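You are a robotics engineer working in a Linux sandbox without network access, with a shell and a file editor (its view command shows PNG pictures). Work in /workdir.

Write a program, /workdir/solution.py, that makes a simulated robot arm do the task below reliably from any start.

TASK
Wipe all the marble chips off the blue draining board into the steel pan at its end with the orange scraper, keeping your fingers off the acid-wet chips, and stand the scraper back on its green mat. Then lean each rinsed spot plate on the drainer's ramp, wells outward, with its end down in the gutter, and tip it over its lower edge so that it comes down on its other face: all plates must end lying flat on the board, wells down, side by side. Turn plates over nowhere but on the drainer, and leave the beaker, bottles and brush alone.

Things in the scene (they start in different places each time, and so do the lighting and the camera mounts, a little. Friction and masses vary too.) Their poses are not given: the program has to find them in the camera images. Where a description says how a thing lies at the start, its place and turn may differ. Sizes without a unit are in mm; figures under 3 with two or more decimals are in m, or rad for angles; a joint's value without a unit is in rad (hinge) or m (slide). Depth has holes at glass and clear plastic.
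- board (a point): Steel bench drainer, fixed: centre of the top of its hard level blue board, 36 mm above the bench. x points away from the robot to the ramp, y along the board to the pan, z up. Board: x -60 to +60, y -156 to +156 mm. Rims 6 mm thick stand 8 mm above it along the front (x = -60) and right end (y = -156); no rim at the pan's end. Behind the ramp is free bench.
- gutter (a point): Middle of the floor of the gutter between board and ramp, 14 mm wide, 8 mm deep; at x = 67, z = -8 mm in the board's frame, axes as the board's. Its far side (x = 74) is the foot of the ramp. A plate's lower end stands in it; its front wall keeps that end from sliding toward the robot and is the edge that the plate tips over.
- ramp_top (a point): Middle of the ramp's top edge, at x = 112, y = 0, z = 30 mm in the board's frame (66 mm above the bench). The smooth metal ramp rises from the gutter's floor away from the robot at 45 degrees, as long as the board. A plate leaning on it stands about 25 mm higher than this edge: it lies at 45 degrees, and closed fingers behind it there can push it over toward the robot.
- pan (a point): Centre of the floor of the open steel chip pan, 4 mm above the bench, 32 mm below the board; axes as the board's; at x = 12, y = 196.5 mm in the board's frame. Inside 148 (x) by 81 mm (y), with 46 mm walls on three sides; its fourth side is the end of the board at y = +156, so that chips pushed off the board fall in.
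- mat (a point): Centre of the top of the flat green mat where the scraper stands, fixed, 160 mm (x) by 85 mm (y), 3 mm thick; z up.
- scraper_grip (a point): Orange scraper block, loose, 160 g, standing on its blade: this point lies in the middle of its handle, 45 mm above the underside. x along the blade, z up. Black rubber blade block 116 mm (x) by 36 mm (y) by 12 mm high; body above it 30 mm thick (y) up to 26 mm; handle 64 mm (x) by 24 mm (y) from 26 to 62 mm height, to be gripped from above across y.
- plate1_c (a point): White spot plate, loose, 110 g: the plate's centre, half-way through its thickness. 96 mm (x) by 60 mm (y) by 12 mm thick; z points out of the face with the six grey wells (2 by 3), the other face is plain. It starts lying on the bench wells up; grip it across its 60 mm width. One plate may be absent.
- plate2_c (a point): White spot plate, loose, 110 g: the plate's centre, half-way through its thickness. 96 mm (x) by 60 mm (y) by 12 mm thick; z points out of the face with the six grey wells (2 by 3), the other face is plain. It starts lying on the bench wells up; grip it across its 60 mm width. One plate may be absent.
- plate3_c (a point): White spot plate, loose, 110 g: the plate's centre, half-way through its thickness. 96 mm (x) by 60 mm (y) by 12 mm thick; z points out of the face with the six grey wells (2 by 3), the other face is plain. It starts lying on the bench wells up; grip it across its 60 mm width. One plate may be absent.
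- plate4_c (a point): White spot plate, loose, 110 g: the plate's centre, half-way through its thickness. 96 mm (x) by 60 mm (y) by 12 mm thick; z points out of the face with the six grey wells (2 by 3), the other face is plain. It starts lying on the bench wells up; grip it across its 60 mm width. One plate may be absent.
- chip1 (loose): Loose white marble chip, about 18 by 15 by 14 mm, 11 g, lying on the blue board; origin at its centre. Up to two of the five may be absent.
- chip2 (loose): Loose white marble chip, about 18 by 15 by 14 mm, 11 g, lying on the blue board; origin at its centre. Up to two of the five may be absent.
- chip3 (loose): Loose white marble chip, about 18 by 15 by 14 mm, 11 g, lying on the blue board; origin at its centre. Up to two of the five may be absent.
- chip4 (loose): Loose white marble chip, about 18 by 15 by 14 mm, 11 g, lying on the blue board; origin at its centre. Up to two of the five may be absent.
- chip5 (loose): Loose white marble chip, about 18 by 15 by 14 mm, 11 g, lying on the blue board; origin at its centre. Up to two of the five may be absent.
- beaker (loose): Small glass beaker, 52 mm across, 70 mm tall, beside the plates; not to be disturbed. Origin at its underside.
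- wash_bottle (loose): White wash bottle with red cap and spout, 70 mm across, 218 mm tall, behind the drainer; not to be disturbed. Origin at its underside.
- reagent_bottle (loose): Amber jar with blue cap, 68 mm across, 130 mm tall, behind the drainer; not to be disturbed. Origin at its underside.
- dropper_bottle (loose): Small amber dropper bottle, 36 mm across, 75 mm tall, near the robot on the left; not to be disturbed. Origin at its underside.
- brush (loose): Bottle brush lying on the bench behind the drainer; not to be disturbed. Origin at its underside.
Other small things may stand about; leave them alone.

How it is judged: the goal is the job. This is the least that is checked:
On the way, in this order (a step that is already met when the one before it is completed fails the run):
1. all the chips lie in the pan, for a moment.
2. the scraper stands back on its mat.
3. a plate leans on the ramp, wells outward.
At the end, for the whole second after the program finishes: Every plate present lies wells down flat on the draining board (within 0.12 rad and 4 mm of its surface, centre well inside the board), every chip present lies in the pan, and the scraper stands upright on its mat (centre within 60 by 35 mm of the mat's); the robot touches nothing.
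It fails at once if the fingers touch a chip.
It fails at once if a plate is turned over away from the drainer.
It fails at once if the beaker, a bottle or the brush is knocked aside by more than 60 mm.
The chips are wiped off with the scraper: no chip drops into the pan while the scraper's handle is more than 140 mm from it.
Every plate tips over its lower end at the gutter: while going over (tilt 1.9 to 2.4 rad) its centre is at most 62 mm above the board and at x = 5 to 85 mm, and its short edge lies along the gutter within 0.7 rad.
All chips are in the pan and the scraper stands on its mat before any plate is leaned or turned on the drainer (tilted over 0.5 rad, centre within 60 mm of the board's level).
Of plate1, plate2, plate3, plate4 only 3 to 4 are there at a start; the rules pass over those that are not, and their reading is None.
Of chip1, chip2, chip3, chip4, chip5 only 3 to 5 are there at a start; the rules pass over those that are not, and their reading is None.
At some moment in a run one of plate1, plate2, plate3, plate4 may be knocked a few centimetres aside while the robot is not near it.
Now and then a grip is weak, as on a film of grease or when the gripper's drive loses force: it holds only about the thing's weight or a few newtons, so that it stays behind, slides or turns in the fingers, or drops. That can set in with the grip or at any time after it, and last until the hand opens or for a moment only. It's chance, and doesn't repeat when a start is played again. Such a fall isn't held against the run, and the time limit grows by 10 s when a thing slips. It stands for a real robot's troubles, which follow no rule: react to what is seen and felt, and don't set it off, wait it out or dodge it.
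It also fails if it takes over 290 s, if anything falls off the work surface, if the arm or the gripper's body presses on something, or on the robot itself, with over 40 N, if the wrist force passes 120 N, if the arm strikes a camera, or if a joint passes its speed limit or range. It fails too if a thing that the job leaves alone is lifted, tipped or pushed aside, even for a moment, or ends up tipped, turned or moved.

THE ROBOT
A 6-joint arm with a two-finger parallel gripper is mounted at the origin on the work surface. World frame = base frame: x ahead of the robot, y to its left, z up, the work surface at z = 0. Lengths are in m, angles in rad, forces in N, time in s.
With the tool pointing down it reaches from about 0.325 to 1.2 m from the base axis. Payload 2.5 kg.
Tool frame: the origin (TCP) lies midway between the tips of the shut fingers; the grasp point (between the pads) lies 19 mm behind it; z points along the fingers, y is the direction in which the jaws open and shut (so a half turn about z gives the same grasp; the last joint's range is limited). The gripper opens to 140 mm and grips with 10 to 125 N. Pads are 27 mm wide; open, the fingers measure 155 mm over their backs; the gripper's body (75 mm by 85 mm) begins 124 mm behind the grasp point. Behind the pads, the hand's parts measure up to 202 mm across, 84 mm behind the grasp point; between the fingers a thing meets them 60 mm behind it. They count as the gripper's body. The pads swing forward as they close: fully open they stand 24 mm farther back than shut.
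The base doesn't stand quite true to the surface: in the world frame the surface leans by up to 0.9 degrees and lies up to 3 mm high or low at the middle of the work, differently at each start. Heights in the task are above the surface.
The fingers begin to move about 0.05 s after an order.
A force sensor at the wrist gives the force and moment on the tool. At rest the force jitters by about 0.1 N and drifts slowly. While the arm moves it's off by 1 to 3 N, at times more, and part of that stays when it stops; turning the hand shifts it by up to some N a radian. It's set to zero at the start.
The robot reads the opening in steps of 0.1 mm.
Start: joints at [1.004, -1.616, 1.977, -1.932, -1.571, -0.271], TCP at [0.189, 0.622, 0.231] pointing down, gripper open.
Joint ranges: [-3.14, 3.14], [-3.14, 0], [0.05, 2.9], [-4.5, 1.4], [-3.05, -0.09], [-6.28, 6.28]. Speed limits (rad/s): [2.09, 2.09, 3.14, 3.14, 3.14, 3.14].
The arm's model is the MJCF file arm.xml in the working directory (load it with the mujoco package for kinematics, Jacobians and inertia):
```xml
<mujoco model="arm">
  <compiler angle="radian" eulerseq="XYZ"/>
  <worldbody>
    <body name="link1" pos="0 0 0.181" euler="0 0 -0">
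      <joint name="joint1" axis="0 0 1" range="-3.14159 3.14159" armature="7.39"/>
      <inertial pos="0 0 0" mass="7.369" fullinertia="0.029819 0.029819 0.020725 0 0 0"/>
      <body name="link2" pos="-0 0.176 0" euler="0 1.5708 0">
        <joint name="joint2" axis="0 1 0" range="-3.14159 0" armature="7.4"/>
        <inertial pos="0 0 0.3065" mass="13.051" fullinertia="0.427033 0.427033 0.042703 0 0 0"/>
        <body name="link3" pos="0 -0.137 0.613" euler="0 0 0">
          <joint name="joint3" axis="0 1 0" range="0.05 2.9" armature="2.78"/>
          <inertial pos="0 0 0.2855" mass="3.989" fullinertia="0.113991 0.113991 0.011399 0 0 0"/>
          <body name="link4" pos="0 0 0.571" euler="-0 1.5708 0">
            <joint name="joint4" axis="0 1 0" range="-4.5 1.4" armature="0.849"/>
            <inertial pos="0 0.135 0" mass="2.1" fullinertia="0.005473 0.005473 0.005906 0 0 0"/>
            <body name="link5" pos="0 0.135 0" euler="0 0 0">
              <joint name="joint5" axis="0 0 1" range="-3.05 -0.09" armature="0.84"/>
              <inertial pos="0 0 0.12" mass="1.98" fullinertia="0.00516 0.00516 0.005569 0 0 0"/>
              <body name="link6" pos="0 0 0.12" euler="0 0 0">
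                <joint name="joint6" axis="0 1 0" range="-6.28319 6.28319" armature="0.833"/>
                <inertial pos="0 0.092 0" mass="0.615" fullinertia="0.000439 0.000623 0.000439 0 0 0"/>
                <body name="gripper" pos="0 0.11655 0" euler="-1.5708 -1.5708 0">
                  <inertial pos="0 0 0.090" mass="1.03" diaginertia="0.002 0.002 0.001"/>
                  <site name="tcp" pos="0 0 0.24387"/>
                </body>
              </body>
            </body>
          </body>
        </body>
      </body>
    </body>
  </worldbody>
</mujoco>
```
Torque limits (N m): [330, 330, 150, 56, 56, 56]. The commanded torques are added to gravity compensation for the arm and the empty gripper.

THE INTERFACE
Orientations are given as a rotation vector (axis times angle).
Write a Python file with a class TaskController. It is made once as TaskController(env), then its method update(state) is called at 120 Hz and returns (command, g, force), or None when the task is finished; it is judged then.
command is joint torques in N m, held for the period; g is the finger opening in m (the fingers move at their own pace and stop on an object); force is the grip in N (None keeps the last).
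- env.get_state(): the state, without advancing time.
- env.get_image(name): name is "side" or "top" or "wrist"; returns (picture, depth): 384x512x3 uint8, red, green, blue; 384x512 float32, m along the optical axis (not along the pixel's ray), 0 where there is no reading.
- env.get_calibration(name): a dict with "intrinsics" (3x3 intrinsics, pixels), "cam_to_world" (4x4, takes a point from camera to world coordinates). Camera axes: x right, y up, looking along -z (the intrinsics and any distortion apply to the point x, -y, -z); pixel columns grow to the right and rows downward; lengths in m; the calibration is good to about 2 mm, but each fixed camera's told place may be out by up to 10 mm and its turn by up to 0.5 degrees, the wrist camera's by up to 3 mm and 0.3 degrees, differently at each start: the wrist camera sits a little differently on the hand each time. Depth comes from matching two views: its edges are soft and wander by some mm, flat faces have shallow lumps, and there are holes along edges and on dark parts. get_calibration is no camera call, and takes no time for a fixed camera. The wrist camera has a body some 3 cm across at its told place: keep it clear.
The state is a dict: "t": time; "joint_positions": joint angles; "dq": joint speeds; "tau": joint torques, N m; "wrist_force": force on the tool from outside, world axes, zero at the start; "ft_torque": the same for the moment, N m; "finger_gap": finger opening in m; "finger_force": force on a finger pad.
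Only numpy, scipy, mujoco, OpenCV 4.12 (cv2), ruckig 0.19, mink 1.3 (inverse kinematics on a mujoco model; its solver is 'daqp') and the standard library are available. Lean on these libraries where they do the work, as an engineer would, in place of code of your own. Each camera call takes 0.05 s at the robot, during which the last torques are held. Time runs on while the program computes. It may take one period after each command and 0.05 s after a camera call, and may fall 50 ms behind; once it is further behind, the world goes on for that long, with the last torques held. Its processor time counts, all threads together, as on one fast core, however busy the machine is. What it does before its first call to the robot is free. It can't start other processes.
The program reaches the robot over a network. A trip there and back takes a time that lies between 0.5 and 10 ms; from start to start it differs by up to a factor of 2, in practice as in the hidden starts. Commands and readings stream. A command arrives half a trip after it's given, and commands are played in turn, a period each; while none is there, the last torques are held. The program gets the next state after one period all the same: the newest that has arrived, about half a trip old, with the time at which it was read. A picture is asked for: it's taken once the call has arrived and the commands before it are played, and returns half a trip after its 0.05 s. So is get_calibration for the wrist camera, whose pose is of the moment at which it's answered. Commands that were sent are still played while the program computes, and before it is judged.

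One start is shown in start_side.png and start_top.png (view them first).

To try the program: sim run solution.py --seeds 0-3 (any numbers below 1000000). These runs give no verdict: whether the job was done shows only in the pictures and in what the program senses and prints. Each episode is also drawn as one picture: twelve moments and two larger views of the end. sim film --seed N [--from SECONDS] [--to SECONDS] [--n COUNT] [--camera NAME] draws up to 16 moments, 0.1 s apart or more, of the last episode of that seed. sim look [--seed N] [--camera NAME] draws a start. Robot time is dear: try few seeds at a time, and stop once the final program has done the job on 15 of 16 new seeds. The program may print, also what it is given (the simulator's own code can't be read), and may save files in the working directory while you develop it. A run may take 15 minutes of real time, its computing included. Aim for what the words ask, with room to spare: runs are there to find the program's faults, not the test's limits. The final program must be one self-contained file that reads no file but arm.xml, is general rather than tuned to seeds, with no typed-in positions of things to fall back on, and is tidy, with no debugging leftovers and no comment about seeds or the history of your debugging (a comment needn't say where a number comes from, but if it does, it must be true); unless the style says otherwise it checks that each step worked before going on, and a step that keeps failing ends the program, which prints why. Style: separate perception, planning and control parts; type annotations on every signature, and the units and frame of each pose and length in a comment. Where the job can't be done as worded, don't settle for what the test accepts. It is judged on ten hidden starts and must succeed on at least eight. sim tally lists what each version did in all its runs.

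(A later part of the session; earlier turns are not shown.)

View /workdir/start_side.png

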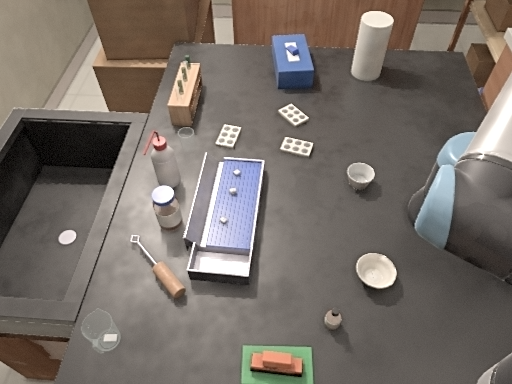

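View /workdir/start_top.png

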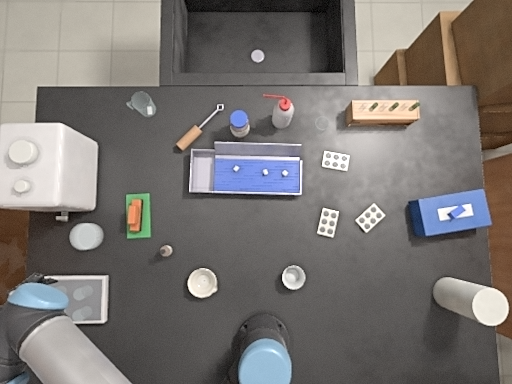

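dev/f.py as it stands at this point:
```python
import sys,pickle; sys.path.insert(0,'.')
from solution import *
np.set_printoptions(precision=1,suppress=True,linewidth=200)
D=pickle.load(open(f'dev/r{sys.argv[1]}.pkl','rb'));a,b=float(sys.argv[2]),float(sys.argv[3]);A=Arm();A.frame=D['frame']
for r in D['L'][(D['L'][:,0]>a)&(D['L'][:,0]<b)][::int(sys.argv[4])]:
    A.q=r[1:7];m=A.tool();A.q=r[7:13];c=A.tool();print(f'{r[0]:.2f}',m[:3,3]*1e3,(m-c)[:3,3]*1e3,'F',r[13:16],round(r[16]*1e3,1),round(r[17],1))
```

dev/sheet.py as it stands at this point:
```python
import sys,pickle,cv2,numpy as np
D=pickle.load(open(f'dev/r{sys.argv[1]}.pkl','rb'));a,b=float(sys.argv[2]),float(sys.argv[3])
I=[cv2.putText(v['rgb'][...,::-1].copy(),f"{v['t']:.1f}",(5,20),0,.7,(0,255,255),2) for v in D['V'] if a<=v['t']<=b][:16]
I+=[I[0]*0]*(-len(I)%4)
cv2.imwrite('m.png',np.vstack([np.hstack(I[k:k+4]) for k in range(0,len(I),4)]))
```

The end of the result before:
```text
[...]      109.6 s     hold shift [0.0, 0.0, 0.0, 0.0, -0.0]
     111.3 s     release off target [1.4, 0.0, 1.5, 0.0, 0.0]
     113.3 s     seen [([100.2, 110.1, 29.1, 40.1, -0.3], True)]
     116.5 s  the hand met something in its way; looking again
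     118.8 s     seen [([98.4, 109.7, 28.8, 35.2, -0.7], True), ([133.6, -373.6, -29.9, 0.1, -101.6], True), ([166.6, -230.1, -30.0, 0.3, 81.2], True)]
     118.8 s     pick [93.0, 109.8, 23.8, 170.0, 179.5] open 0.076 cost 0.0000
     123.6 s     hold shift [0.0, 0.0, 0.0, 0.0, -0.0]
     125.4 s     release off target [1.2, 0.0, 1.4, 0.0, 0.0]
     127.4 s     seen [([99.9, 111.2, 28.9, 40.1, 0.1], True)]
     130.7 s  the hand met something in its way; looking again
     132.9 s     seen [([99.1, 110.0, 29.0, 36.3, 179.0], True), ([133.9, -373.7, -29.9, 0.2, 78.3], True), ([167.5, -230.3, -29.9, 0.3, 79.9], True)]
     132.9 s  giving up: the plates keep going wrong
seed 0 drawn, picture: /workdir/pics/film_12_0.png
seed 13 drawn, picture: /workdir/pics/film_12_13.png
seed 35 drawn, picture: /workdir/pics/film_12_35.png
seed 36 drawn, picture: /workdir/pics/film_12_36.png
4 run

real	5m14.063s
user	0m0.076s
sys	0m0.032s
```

```bash
cd /workdir; python dev/f.py 41804 51.6 54 6;echo; python dev/f.py 16095 63.2 65.8 8; sim film --seed 0 --from 52.6 --to 54.0 --n 8 --camera wrist;  sim film --seed 0 --from 52.6 --to 54.0 --n 4 --camera side
```

```text
51.61 [155.9  74.1  87.6] [ 0. -0. -0.] F [-3.3 -2.4 -0.4] 0.0 0.0
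51.66 [156.3  74.   85.9] [ 0.  -0.1 -0. ] F [-3.9 -2.8 -1.2] 0.0 0.0
51.71 [156.8  74.1  83.5] [-0. -0. -0.] F [-3.5 -2.9  0.2] 0.0 0.0
51.76 [157.4  74.1  80.6] [-0. -0. -0.] F [-4.1 -2.8 -0.3] 0.0 0.0
51.81 [158.2  74.1  77.2] [-0.  0. -0.] F [-2.8 -3.4 -0.2] 0.0 0.0
51.86 [159.   74.1  73.4] [-0.  0. -0.] F [-4.  -3.7 -0.4] 0.0 0.0
51.91 [159.9  74.1  69.5] [-0.  -0.  -0.1] F [-4.  -2.3 -1. ] 0.0 0.0
51.96 [160.8  74.1  65.6] [ 0.  0. -0.] F [-4.5 -3.4 -1.9] 0.0 0.0
52.01 [161.7  74.1  61.7] [0. 0. 0.] F [-2.7 -3.4 -0.1] 0.0 0.0
52.06 [162.5  74.1  57.9] [0. 0. 0.] F [-3.7 -2.1 -0.4] 0.0 0.0
52.11 [163.4  74.1  54. ] [0.  0.  0.1] F [-3.4 -2.2 -0.7] 0.0 0.0
52.16 [164.3  74.1  50.1] [ 0. -0.  0.] F [-3.3 -2.5 -0.9] 0.0 0.0
52.21 [165.1  74.1  46.5] [ 0. -0.  0.] F [-3.6 -2.2 -0.9] 0.0 0.0
52.26 [165.8  74.1  43.3] [ 0. -0. -0.] F [-3.4 -2.6 -1. ] 0.0 0.0
52.31 [166.3  74.1  40.7] [-0. -0. -0.] F [-3.6 -3.6 -1. ] 0.0 0.0
52.36 [166.8  74.1  38.7] [-0.  0. -0.] F [-3.5 -2.8 -1.3] 0.0 0.0
52.41 [167.1  74.1  37.3] [-0.  0. -0.] F [-3.3 -3.3 -0.2] 0.0 0.0
52.46 [167.3  74.1  36.5] [-0.  0. -0.] F [-3.7 -3.  -0.1] 0.0 0.0
52.51 [167.4  74.1  36.1] [-0. -0.  0.] F [-3.2 -3.4 -0.6] 0.0 0.0
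52.56 [167.4  74.1  36.1] [-0.  0.  0.] F [-3.1 -3.  -0.4] 0.0 0.0
52.61 [167.4  74.1  36.1] [-0. -0.  0.] F [-3.5 -3.  -0.5] 0.0 0.0
52.66 [167.4  74.1  36.1] [ 0. -0.  0.] F [-3.4 -2.6 -0.8] 0.0 0.0
52.71 [167.3  74.1  36.1] [ 0. -0.  0.] F [-3.  -2.9 -0.8] 0.0 0.0
52.76 [166.9  74.1  36.3] [0. 0. 0.] F [-2.8 -2.5 -0.8] 0.0 0.0
52.81 [166.1  74.1  36.7] [ 0.  0. -0.] F [-2.9 -2.7 -0.7] 0.0 0.0
52.86 [164.8  74.   37.4] [ 0. -0. -0.] F [-2.3 -2.7 -0.6] 0.0 0.0
52.91 [163.2  74.1  38.4] [-0.  0.  0.] F [-3.  -3.6 -0.6] 0.0 0.0
52.96 [161.1  74.1  39.6] [-0. -0. -0.] F [-3.  -3.4  0. ] 0.0 0.0
53.01 [158.8  74.1  41. ] [-0.1 -0.  -0. ] F [-3.5 -2.7 -0.6] 0.0 0.0
53.06 [156.5  74.1  42.7] [-0.1 -0.  -0. ] F [-3.1 -3.  -0.5] 0.0 0.0
53.11 [154.7  74.1  44.7] [0.4 0.  0.3] F [-1.5 -3.   1.1] 0.0 1.4
53.16 [153.1  74.1  46.9] [0.9 0.  0.7] F [-1.3 -3.2  1.1] 0.0 1.1
53.21 [151.5  74.1  48.9] [1.2 0.  0.9] F [ 0.4 -3.6  1.4] 0.0 1.6
53.26 [149.9  74.1  50.8] [1.3 0.  1. ] F [-0.4 -3.9  1.1] 0.0 1.7
53.31 [148.2  74.1  52.7] [1.4 0.  1.1] F [-0.1 -3.5  2.2] 0.0 1.9
53.36 [146.4  74.1  54.5] [1.5 0.1 1.2] F [ 0.5 -3.1  2.3] 0.0 2.3
53.41 [144.7  74.1  56.2] [1.6 0.1 1.3] F [ 0.8 -3.   3.9] 0.0 2.6
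53.46 [142.9  74.1  57.9] [1.8 0.1 1.4] F [ 1.5 -3.7  5.4] -0.0 3.0
53.51 [141.   74.2  59.6] [1.9 0.1 1.5] F [ 2.  -3.9  4.3] -0.0 3.3
53.56 [139.1  74.2  61.2] [2.  0.1 1.6] F [ 3.1 -4.2  5.3] -0.0 3.7
53.61 [137.2  74.2  62.8] [2.1 0.1 1.8] F [ 3.3 -4.   6.3] -0.0 4.1
53.66 [135.2  74.2  64.3] [2.2 0.2 1.9] F [ 4.8 -3.   7.8] -0.0 4.7
53.71 [133.2  74.2  65.7] [2.4 0.2 2. ] F [ 4.1 -3.1  8.8] -0.0 4.8
53.76 [131.2  74.3  67.1] [2.5 0.2 2.2] F [ 5.  -3.6 10.2] -0.0 5.2
53.81 [129.1  74.3  68.5] [2.6 0.2 2.3] F [ 5.1 -3.9 11.2] -0.0 5.6
53.86 [127.   74.3  69.8] [2.7 0.2 2.5] F [ 5.6 -4.5 13.3] -0.0 6.0
53.91 [124.8  74.3  71. ] [0. 0. 0.] F [ 6.5 -3.8 15.2] -0.0 6.4
53.96 [124.2  74.4  71.7] [-0.6  0.1  0.7] F [ 1.2 -3.5  9.3] -0.0 3.9

63.21 [152.9 110.2  47.3] [ 1.  -0.   0.8] F [ 3.4 -2.   0.4] 0.0 1.3
63.27 [150.8 110.2  49.9] [ 1.3 -0.   1. ] F [ 3.4 -1.7  1.1] 0.0 1.6
63.34 [148.5 110.2  52.4] [ 1.4 -0.   1.2] F [ 4.8 -1.2  2.5] 0.0 2.0
63.41 [146.2 110.2  54.8] [ 1.6 -0.   1.3] F [ 5.2 -1.2  3.1] -0.0 2.5
63.48 [143.8 110.2  57.1] [ 1.7 -0.   1.4] F [ 5.5 -2.   3.9] -0.0 2.8
63.54 [141.3 110.2  59.3] [ 1.9 -0.   1.5] F [ 6.9 -1.8  4.9] -0.0 3.4
63.61 [138.8 110.2  61.5] [ 2.  -0.   1.7] F [ 7.6 -2.5  6.3] -0.0 3.8
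63.67 [136.2 110.2  63.6] [2.2 0.  1.9] F [ 7.6 -2.8  8.6] -0.0 4.3
63.74 [133.5 110.2  65.5] [2.3 0.  2. ] F [ 8.6 -2.5 10.1] -0.0 4.8
63.81 [130.8 110.2  67.4] [2.5 0.  2.2] F [ 8.9 -1.7 11.8] -0.0 5.3
63.88 [128.  110.2  69.1] [2.6 0.  2.4] F [10.4 -1.9 14.2] -0.0 5.8
63.94 [125.2 110.2  70.8] [2.9 0.  2.6] F [ 9.7 -1.7 15.5] -0.0 6.2
64.01 [121.2 110.2  71.2] [1.9 0.1 1.7] F [ 2.2 -1.1  2.9] -0.0 1.0
64.08 [113.8 110.3  68.7] [-2.3  0.1 -2.1] F [ 0.2 -2.   0. ] -0.0 0.3
64.14 [108.2 110.3  67.7] [-4.7  0.1 -4.2] F [ 1.1 -2.   0.7] -0.0 0.2
64.21 [104.8 110.2  68.6] [-4.9  0.  -4.3] F [ 0.8 -0.8  0. ] -0.0 0.0
64.28 [102.4 110.2  70.3] [-4.1  0.  -3.5] F [ 1.6 -0.8 -0.1] -0.0 0.0
64.34 [100.2 110.2  72. ] [-2.9 -0.  -2.6] F [ 1.2 -1.8  0.2] -0.0 0.0
64.41 [ 97.9 110.2  73.6] [-1.8 -0.  -1.6] F [ 0.6 -1.4 -0.2] -0.0 0.0
64.47 [ 95.3 110.2  74.8] [-1.1  0.  -0.9] F [ 1.1 -2.3 -0.1] -0.0 0.0
64.54 [ 92.5 110.2  75.7] [-0.6 -0.  -0.5] F [ 1.2 -1.5 -0.2] -0.0 0.0
64.61 [ 89.4 110.2  76.3] [-0.2 -0.  -0.2] F [ 1.  -1.8 -0.1] -0.0 0.0
64.67 [ 86.1 110.2  76.6] [-0.1  0.  -0.1] F [ 0.9 -1.5  0.6] -0.0 0.0
64.74 [ 82.7 110.2  76.8] [-0.  0.  0.] F [ 1.  -1.2  0.4] -0.0 0.0
64.81 [ 79.3 110.2  76.7] [ 0. -0.  0.] F [ 1.2 -0.8 -0.2] -0.0 0.0
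64.88 [ 75.8 110.2  76.5] [ 0. -0.  0.] F [ 1.  -1.2  0.2] -0.0 0.0
64.94 [ 72.3 110.2  76.2] [-0. -0. -0.] F [ 1.4 -1.4  0. ] -0.0 0.0
65.01 [ 68.9 110.2  75.8] [-0.  0. -0.] F [ 1.6 -1.5  0. ] -0.0 0.0
65.08 [ 65.5 110.2  75.3] [-0.  0.  0.] F [ 1.3 -2.1  0.3] -0.0 0.0
65.14 [ 62.1 110.2  74.6] [-0.  0. -0.] F [ 1.8 -1.6 -0.1] -0.0 0.0
65.21 [ 58.6 110.2  73.9] [-0.  0. -0.] F [ 1.6 -1.1 -0.5] -0.0 0.0
65.28 [ 55.2 110.2  73. ] [-0. -0. -0.] F [ 1.3 -1.8  0.4] -0.0 0.0
65.34 [ 51.9 110.2  72. ] [-0.  0. -0.] F [ 1.4 -1.4  0.7] -0.0 0.0
65.41 [ 48.9 110.2  71.1] [-0.  0.  0.] F [ 0.9 -1.3  0.3] -0.0 0.0
65.47 [ 46.5 110.2  70.2] [-0.  0.  0.] F [ 0.4 -1.3  0.1] -0.0 0.0
65.54 [ 44.8 110.2  69.6] [0. 0. 0.] F [ 0.5 -1.6  0.1] -0.0 0.0
65.61 [ 43.7 110.2  69.1] [ 0.1 -0.   0.1] F [ 0.5 -1.9 -0.4] -0.0 0.0
65.67 [ 43.2 110.2  68.9] [ 0.1 -0.   0. ] F [ 1.2 -1.5  0.3] -0.0 0.0
65.74 [ 43.1 110.2  68.9] [ 0.1 -0.   0. ] F [ 1.  -1.6  0. ] -0.0 0.0
picture: /workdir/pics/part_1_0.png
picture: /workdir/pics/part_2_0.png
```

View /workdir/pics/part_1_0.png

View /workdir/pics/part_2_0.png

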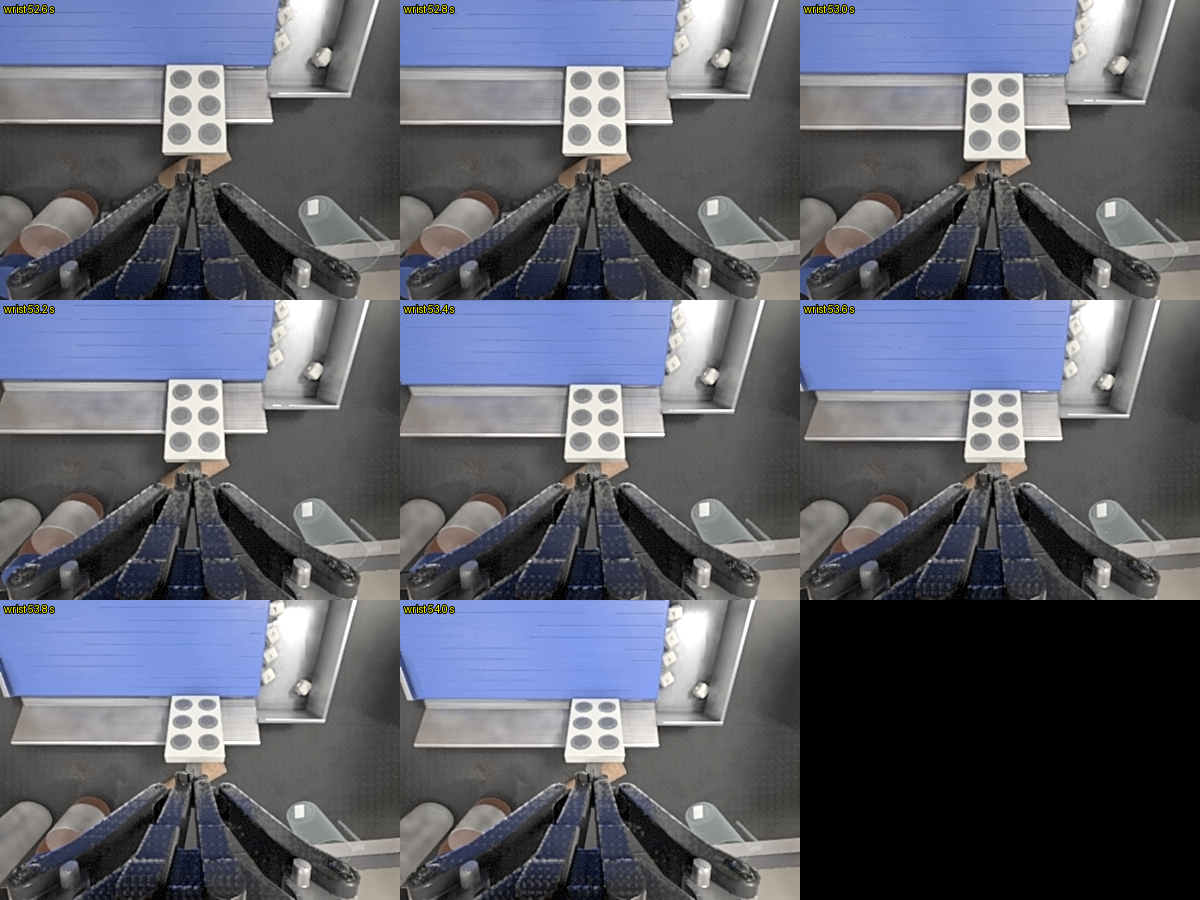

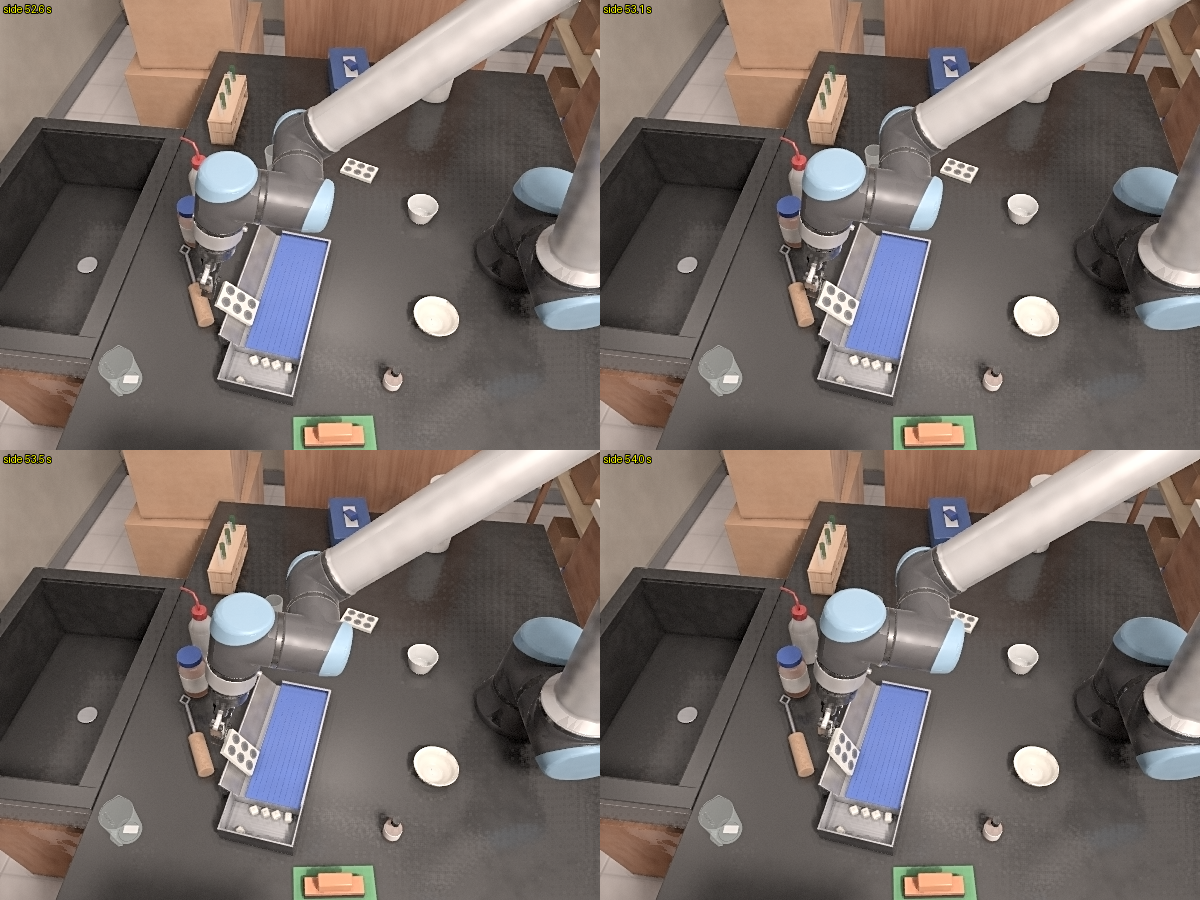

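```bash
cd /workdir; cat > dev/tipsim.py <<'E'
import mujoco,numpy as np,itertools,sys
from multiprocessing import Pool
def model(mf,ms):
    return mujoco.MjModel.from_xml_string(f'''<mujoco><compiler angle="radian"/><option timestep="0.001" cone="elliptic" impratio="10" integrator="implicitfast"/>
<default><geom solref="0.006 1" solimp=".95 .99 .001" friction="{ms} .005 .0001"/></default><worldbody>
<geom type="box" size=".06 .156 .018" pos="0 0 -.018"/><geom type="box" size=".03 .156 .014" pos=".085 0 -.022"/><geom type="box" size=".003 .156 .004" pos="-.063 0 .004"/>
<geom type="box" size=".02687 .156 .002" pos="{.093+.001414} 0 {.011-.001414}" euler="0 -.7854 0"/>
<body pos="0.1010 0 .0293" euler="0 -.735 0"><freejoint/><geom type="box" size=".048 .03 .006" mass=".11"/></body>
<body gravcomp="1"><joint type="slide" axis="1 0 0" armature="10"/><joint type="slide" axis="0 0 1" armature="10"/><joint axis="0 1 0" armature="10"/><geom type="box" size=".0135 .0075 .035" pos=".0135 0 .035" friction="{mf} .005 .0001" mass=".01"/></body></worldbody></mujoco>''')
def path(C0,lean,P):
    piv=np.array([.06,0]);r=C0-piv;r0=np.hypot(*r);a0=np.arctan2(r[1],r[0]);out=[]
    up=np.array([-np.sin(lean),np.cos(lean)]);back=np.array([np.cos(lean),np.sin(lean)])
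    for a in np.linspace(a0,1.92,40):
        f=np.clip((a-a0)/.5,0,1); g=np.clip((a-1.2)/.5,0,1)
        c=piv+r0*np.array([np.cos(a),np.sin(a)]);out.append(c-up*(P['ov']-P['creep']*f+P['sink']*g)+back*P['gap'])
    return np.array(out)
def run(A):
    mf,ms,lean,ex,ez,P=A;m=model(mf,ms);d=mujoco.MjData(m);d.qpos[7:]=.3,.3,-lean
    for i in range(500):mujoco.mj_step(m,d)
    R=d.xmat[1].reshape(3,3);C0=(d.xpos[1]+R@[.048,0,-.006])[[0,2]]+[ex,ez]
    p=path(C0,lean,P);p=np.vstack([p[0]+[.006,0],p[0],p]);s=np.r_[0,.4,.5+np.cumsum(np.r_[0,np.linalg.norm(np.diff(p[2:],axis=0),axis=1)])/P['v']]
    d.qpos[7:9]=p[0];I=np.zeros(3);F=0;prev=np.r_[p[0],-lean];worst=0
    for k in range(int((s[-1]+.8)*1000)):
        ref=np.array([np.interp(k/1e3,s,p[:,0]),np.interp(k/1e3,s,p[:,1]),-lean]);e=ref-d.qpos[7:];I+=e*1.5
        d.qfrc_applied[6:]=10*(350*e+32*((ref-prev)*1e3-d.qvel[6:])+I);prev=ref;mujoco.mj_step(m,d)
        F+=(np.hypot(*d.qfrc_constraint[6:8])-F)*.03;worst=max(worst,F)
    return worst,d.xmat[1][8]<-.995,d.xpos[1][0]*1e3
if __name__=='__main__':
  with Pool(4) as pool:
    for P in [dict(ov=.024,creep=c,sink=.006,gap=g,v=.06) for c,g in((0,.001),(.004,.001),(.008,.001),(.008,.002))]:
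      for lean in(0,.12,.22,.42):
        A=[(mf,ms,lean,ex,ez,P) for mf in(.7,1.1,1.6) for ms in(.15,.4,.8) for ex,ez in((0,0),(-.0015,.001),(.0015,-.001))]
        r=np.array(pool.map(run,A));ok=r[:,1]>0
        print(P,lean,'ok',ok.sum(),len(r),'F max %.1f med %.1f'%(r[:,0].max(),np.median(r[:,0])),'x',r[ok,2].min().round(),r[ok,2].max().round(),[a[:2] for a,o in zip(A,ok) if not o][:5],flush=True)
E
time OMP_NUM_THREADS=1 python dev/tipsim.py
```

```text
{'ov': 0.024, 'creep': 0, 'sink': 0.006, 'gap': 0.001, 'v': 0.06} 0 ok 27 27 F max 9.9 med 4.3 x 6.0 31.0 []
{'ov': 0.024, 'creep': 0, 'sink': 0.006, 'gap': 0.001, 'v': 0.06} 0.12 ok 27 27 F max 16.2 med 5.7 x 6.0 29.0 []
{'ov': 0.024, 'creep': 0, 'sink': 0.006, 'gap': 0.001, 'v': 0.06} 0.22 ok 27 27 F max 28.0 med 8.2 x 6.0 30.0 []
{'ov': 0.024, 'creep': 0, 'sink': 0.006, 'gap': 0.001, 'v': 0.06} 0.42 ok 27 27 F max 85.8 med 20.3 x 5.0 30.0 []
{'ov': 0.024, 'creep': 0.004, 'sink': 0.006, 'gap': 0.001, 'v': 0.06} 0 ok 27 27 F max 4.6 med 0.8 x 6.0 28.0 []
{'ov': 0.024, 'creep': 0.004, 'sink': 0.006, 'gap': 0.001, 'v': 0.06} 0.12 ok 27 27 F max 5.1 med 1.3 x 6.0 27.0 []
{'ov': 0.024, 'creep': 0.004, 'sink': 0.006, 'gap': 0.001, 'v': 0.06} 0.22 ok 27 27 F max 6.4 med 1.7 x 6.0 25.0 []
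{'ov': 0.024, 'creep': 0.004, 'sink': 0.006, 'gap': 0.001, 'v': 0.06} 0.42 ok 27 27 F max 56.3 med 6.8 x 6.0 30.0 []
{'ov': 0.024, 'creep': 0.008, 'sink': 0.006, 'gap': 0.001, 'v': 0.06} 0 ok 27 27 F max 4.6 med 0.6 x 7.0 28.0 []
{'ov': 0.024, 'creep': 0.008, 'sink': 0.006, 'gap': 0.001, 'v': 0.06} 0.12 ok 27 27 F max 4.4 med 0.7 x 6.0 28.0 []
{'ov': 0.024, 'creep': 0.008, 'sink': 0.006, 'gap': 0.001, 'v': 0.06} 0.22 ok 27 27 F max 6.9 med 1.4 x 6.0 28.0 []
{'ov': 0.024, 'creep': 0.008, 'sink': 0.006, 'gap': 0.001, 'v': 0.06} 0.42 ok 27 27 F max 28.1 med 4.7 x 6.0 28.0 []
{'ov': 0.024, 'creep': 0.008, 'sink': 0.006, 'gap': 0.002, 'v': 0.06} 0 ok 27 27 F max 1.0 med 0.5 x 7.0 28.0 []
{'ov': 0.024, 'creep': 0.008, 'sink': 0.006, 'gap': 0.002, 'v': 0.06} 0.12 ok 27 27 F max 3.4 med 0.7 x 6.0 28.0 []
{'ov': 0.024, 'creep': 0.008, 'sink': 0.006, 'gap': 0.002, 'v': 0.06} 0.22 ok 27 27 F max 8.8 med 0.9 x 6.0 28.0 []
{'ov': 0.024, 'creep': 0.008, 'sink': 0.006, 'gap': 0.002, 'v': 0.06} 0.42 ok 27 27 F max 60.5 med 7.9 x 6.0 27.0 []

real	0m20.042s
user	1m2.648s
sys	0m0.362s
```

```bash
cd /workdir; python dev/f.py 55287 46.6 48.3 8; echo; python dev/f.py 55287 55.4 57.1 8;echo;  python dev/f.py 16095 16.7 18.3 8; python dev/sheet.py 16095 55 103
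```

View /workdir/m.png

```text
46.61 [   0.4 -492.1  -16.9] [-0.  0. -0.] F [ 0.2  0.6 -0.2] 75.9 0.0
46.67 [   0.4 -492.1  -18.7] [ 0.  0. -0.] F [ 0.3  0.6 -0.1] 75.9 0.0
46.74 [   0.4 -492.1  -20.9] [ 0.  0. -0.] F [-0.2  1.  -0.8] 75.9 0.0
46.81 [   0.4 -492.2  -23.2] [ 0.  -0.1 -0. ] F [ 0.1  0.5 -0.3] 75.9 0.0
46.88 [   0.4 -492.2  -25.5] [ 0.  -0.1  0. ] F [0.5 1.3 0.2] 75.9 0.0
46.94 [   0.4 -492.2  -27.5] [-0. -0.  0.] F [ 0.5  1.  -0.3] 75.9 0.0
47.01 [   0.4 -492.2  -29. ] [-0. -0.  0.] F [ 0.7  0.9 -0.2] 75.9 0.0
47.08 [   0.4 -492.1  -30. ] [-0.  0. -0.] F [ 0.1  1.3 -0.1] 75.9 0.0
47.14 [   0.4 -492.1  -30.4] [ 0.  0. -0.] F [ 0.2  0.9 -0.3] 75.9 0.0
47.21 [   0.5 -492.2  -30.5] [ 0. -0.  0.] F [-0.1  0.7 -0.3] 75.9 0.0
47.27 [   0.5 -492.1  -30.5] [ 0. -0.  0.] F [ 0.4  0.6 -0.2] 75.9 0.0
47.34 [   0.5 -492.1  -30.5] [0. 0. 0.] F [-0.   0.9 -0.4] 68.1 0.0
47.41 [   0.7 -492.6  -29.9] [ 0.3 -0.4  0.7] F [-0.3  2.  -0.3] 56.7 50.4
47.48 [   0.6 -492.5  -30. ] [ 0.2 -0.4  0.6] F [-0.2  0.1  8.3] 56.7 51.1
47.54 [   0.6 -492.5  -29.9] [ 0.2 -0.4  0.6] F [-0.1 -0.1  6. ] 56.7 50.9
47.61 [   0.6 -492.5  -30.1] [ 0.2 -0.3  0.5] F [ 0.5 -0.1  5.5] 56.7 51.2
47.67 [   0.5 -492.2  -30.5] [ 0.  -0.1 -0. ] F [0.9 0.6 0.8] 59.2 12.9
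47.74 [   0.4 -492.   -30.9] [-0.   0.1 -0.4] F [0.3 0.2 0.1] 59.3 10.6
47.81 [   0.3 -491.9  -30.7] [-0.1  0.2 -0.5] F [ 0.6  0.6 -1.7] 59.3 10.3
47.88 [   0.2 -491.8  -28.9] [-0.2  0.4 -0.6] F [ 0.2  0.7 -2.1] 59.3 9.3
47.94 [   0.2 -491.7  -23.9] [-0.2  0.4 -0.5] F [-0.9  1.4 -1.7] 59.3 5.0
48.01 [   0.3 -491.9  -15.7] [-0.1  0.3 -0.2] F [-1.  -0.3  0.3] 42.6 0.0
48.08 [   0.4 -492.    -6.6] [-0.   0.1  0.1] F [-0.6  0.3  2.1] 15.6 0.0
48.14 [   0.4 -492.2   -2. ] [ 0.  -0.   0.2] F [0.3 0.7 1.8] 0.3 0.0
48.21 [   0.4 -492.1   -2. ] [-0.1  0.  -0.2] F [ 0.3  0.9 -0.4] 0.0 0.0
48.27 [   0.4 -492.1   -1.9] [-0.   0.  -0.2] F [ 0.2  1.2 -0.2] 0.0 0.0

55.41 [  -9.4 -336.6  -18.4] [-0.  0. -0.] F [-0.9  1.2 -0.1] 75.9 0.0
55.48 [  -9.4 -336.7  -20.5] [-0.  0. -0.] F [-0.4  1.6 -0.8] 75.9 0.0
55.54 [  -9.4 -336.7  -22.9] [-0. -0. -0.] F [-0.7  2.2 -0. ] 75.9 0.0
55.61 [  -9.4 -336.6  -25.3] [-0.  0. -0.] F [-0.7  1.7 -0.1] 75.9 0.0
55.67 [  -9.4 -336.6  -27.3] [ 0.  0. -0.] F [-0.2  1.8 -0.1] 75.9 0.0
55.74 [  -9.4 -336.6  -28.8] [-0.  0. -0.] F [-0.5  1.3 -0.1] 75.9 0.0
55.81 [  -9.5 -336.7  -29.9] [-0. -0. -0.] F [-0.6  1.5  0.2] 75.9 0.0
55.88 [  -9.5 -336.7  -30.4] [-0.1 -0.  -0. ] F [-0.3  1.2 -0.1] 75.9 0.0
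55.94 [  -9.5 -336.6  -30.5] [-0.  0. -0.] F [-0.3  1.4 -0.1] 75.9 0.0
56.01 [  -9.4 -336.7  -30.5] [ 0. -0.  0.] F [ 0.   1.5 -0.1] 75.9 0.0
56.08 [  -9.4 -336.7  -30.5] [ 0. -0.  0.] F [-0.6  1.  -0. ] 70.1 0.0
56.14 [  -8.9 -337.1  -29.9] [ 0.5 -0.4  0.6] F [1.9 1.5 3.9] 56.8 49.9
56.21 [  -9.  -337.1  -29.9] [ 0.4 -0.4  0.6] F [0.8 1.3 5.7] 56.8 50.8
56.27 [  -9.  -337.2  -29.9] [ 0.4 -0.5  0.6] F [0.1 2.7 5.2] 56.8 50.7
56.34 [  -9.  -337.2  -29.9] [ 0.4 -0.5  0.6] F [-0.3  2.3  5. ] 56.8 50.5
56.41 [  -9.3 -336.8  -30.4] [ 0.1 -0.1  0.1] F [0.1 1.2 1.2] 58.8 18.5
56.48 [  -9.4 -336.7  -30.6] [ 0.1 -0.  -0.1] F [0.1 0.9 1. ] 58.9 16.8
56.54 [  -9.5 -336.5  -30.6] [-0.1  0.1 -0.3] F [-0.1  1.9 -2.1] 58.9 16.6
56.61 [  -9.9 -336.1  -29.3] [-0.4  0.6 -0.7] F [-0.6  1.3 -2.7] 58.9 15.6
56.67 [ -10. -336.  -25.] [-0.6  0.7 -0.8] F [-1.1  1.1 -3.2] 58.9 10.2
56.74 [  -9.9 -336.2  -17.1] [-0.5  0.5 -0.5] F [-0.8  1.6 -1.4] 45.9 0.0
56.81 [  -9.6 -336.5   -7.7] [-0.2  0.2 -0. ] F [0.4 0.9 2.6] 18.9 0.0
56.88 [  -9.5 -336.6   -2.3] [-0.   0.   0.1] F [0.4 1.8 2.4] 0.5 0.0
56.94 [  -9.5 -336.7   -1.9] [-0.1  0.  -0.2] F [-0.7  1.2 -0.6] 0.0 0.0
57.01 [  -9.5 -336.7   -1.9] [-0.  -0.  -0.1] F [-0.4  1.6 -0.2] 0.0 0.0
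57.08 [  -9.4 -336.7   -1.8] [ 0. -0. -0.] F [-0.6  1.6 -0.9] 0.0 0.0

16.71 [-111.6  377.1    3.4] [-0. -0. -0.] F [ 1.8 -1.3  0.1] 46.0 0.0
16.77 [-111.6  377.     1.3] [-0. -0. -0.] F [ 1.5 -1.6  0.4] 46.0 0.0
16.84 [-111.5  377.    -0.2] [-0. -0. -0.] F [ 0.7 -1.2 -0.1] 46.0 0.0
16.91 [-111.5  377.1   -1.2] [-0.  0.  0.] F [ 1.8 -1.6  0.6] 46.0 0.0
16.98 [-111.5  377.1   -1.7] [-0. -0.  0.] F [ 1.5 -1.4  0.3] 46.0 0.0
17.04 [-111.5  377.    -1.9] [ 0. -0.  0.] F [ 1.5 -1.7 -0. ] 46.0 0.0
17.11 [-111.5  377.1   -1.9] [0. 0. 0.] F [ 1.2 -1.2  0.1] 46.0 0.0
17.18 [-111.5  377.1   -1.8] [0.  0.  0.1] F [ 1.4 -1.3  0.1] 40.0 0.0
17.24 [-111.4  377.2   -1.8] [0.1 0.2 0.1] F [ 1.  11.1  8.4] 23.8 6.6
17.31 [-111.3  377.3   -1.6] [0.2 0.2 0.3] F [ 1.5 -0.3  3.2] 21.9 59.2
17.38 [-111.3  377.3   -1.6] [0.2 0.2 0.3] F [ 0.5 -1.2  3.4] 21.9 59.2
17.44 [-111.3  377.3   -1.6] [0.2 0.2 0.3] F [ 0.9 -1.5  4.5] 21.9 59.5
17.51 [-111.4  377.3   -1.6] [0.2 0.2 0.3] F [ 0.8 -1.5 -0.7] 22.9 31.4
17.57 [-111.4  377.1   -1.9] [0.1 0.1 0. ] F [ 1.7 -0.6  1.2] 23.5 11.9
17.64 [-111.5  377.1   -1.8] [ 0.   0.1 -0.1] F [ 1.4 -0.6 -1.3] 23.7 11.0
17.71 [-111.7  377.    -0.3] [-0.2 -0.1 -0.3] F [ 1.6 -0.8 -1.8] 23.7 10.6
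17.77 [-111.8  377.     4. ] [-0.3 -0.1 -0.4] F [ 2.1 -1.3 -1.8] 23.5 9.5
17.84 [-111.8  377.    11.7] [-0.3 -0.1 -0.3] F [-1.2 -1.4 -1.6] 23.5 7.9
17.91 [-111.7  376.9   21.8] [-0.2 -0.2 -0.2] F [-0.5 -2.1 -0.2] 23.5 6.3
17.98 [-111.7  376.9   32.8] [-0.2 -0.2 -0.1] F [ 1.2 -1.2  0.9] 14.6 0.0
18.04 [-111.5  376.9   42.5] [-0.  -0.1  0.1] F [ 1.8 -2.1  3.3] 0.3 0.0
18.11 [-111.5  377.    46.5] [ 0.1 -0.1  0.1] F [ 1.6 -1.   1.3] 0.0 0.0
18.18 [-111.5  376.9   46.5] [ 0.  -0.1 -0.2] F [ 1.2 -1.5 -0.1] 0.0 0.0
18.24 [-111.5  377.    46.6] [ 0.  -0.1 -0.1] F [ 1.6 -1.6  0.1] 0.0 0.0
```

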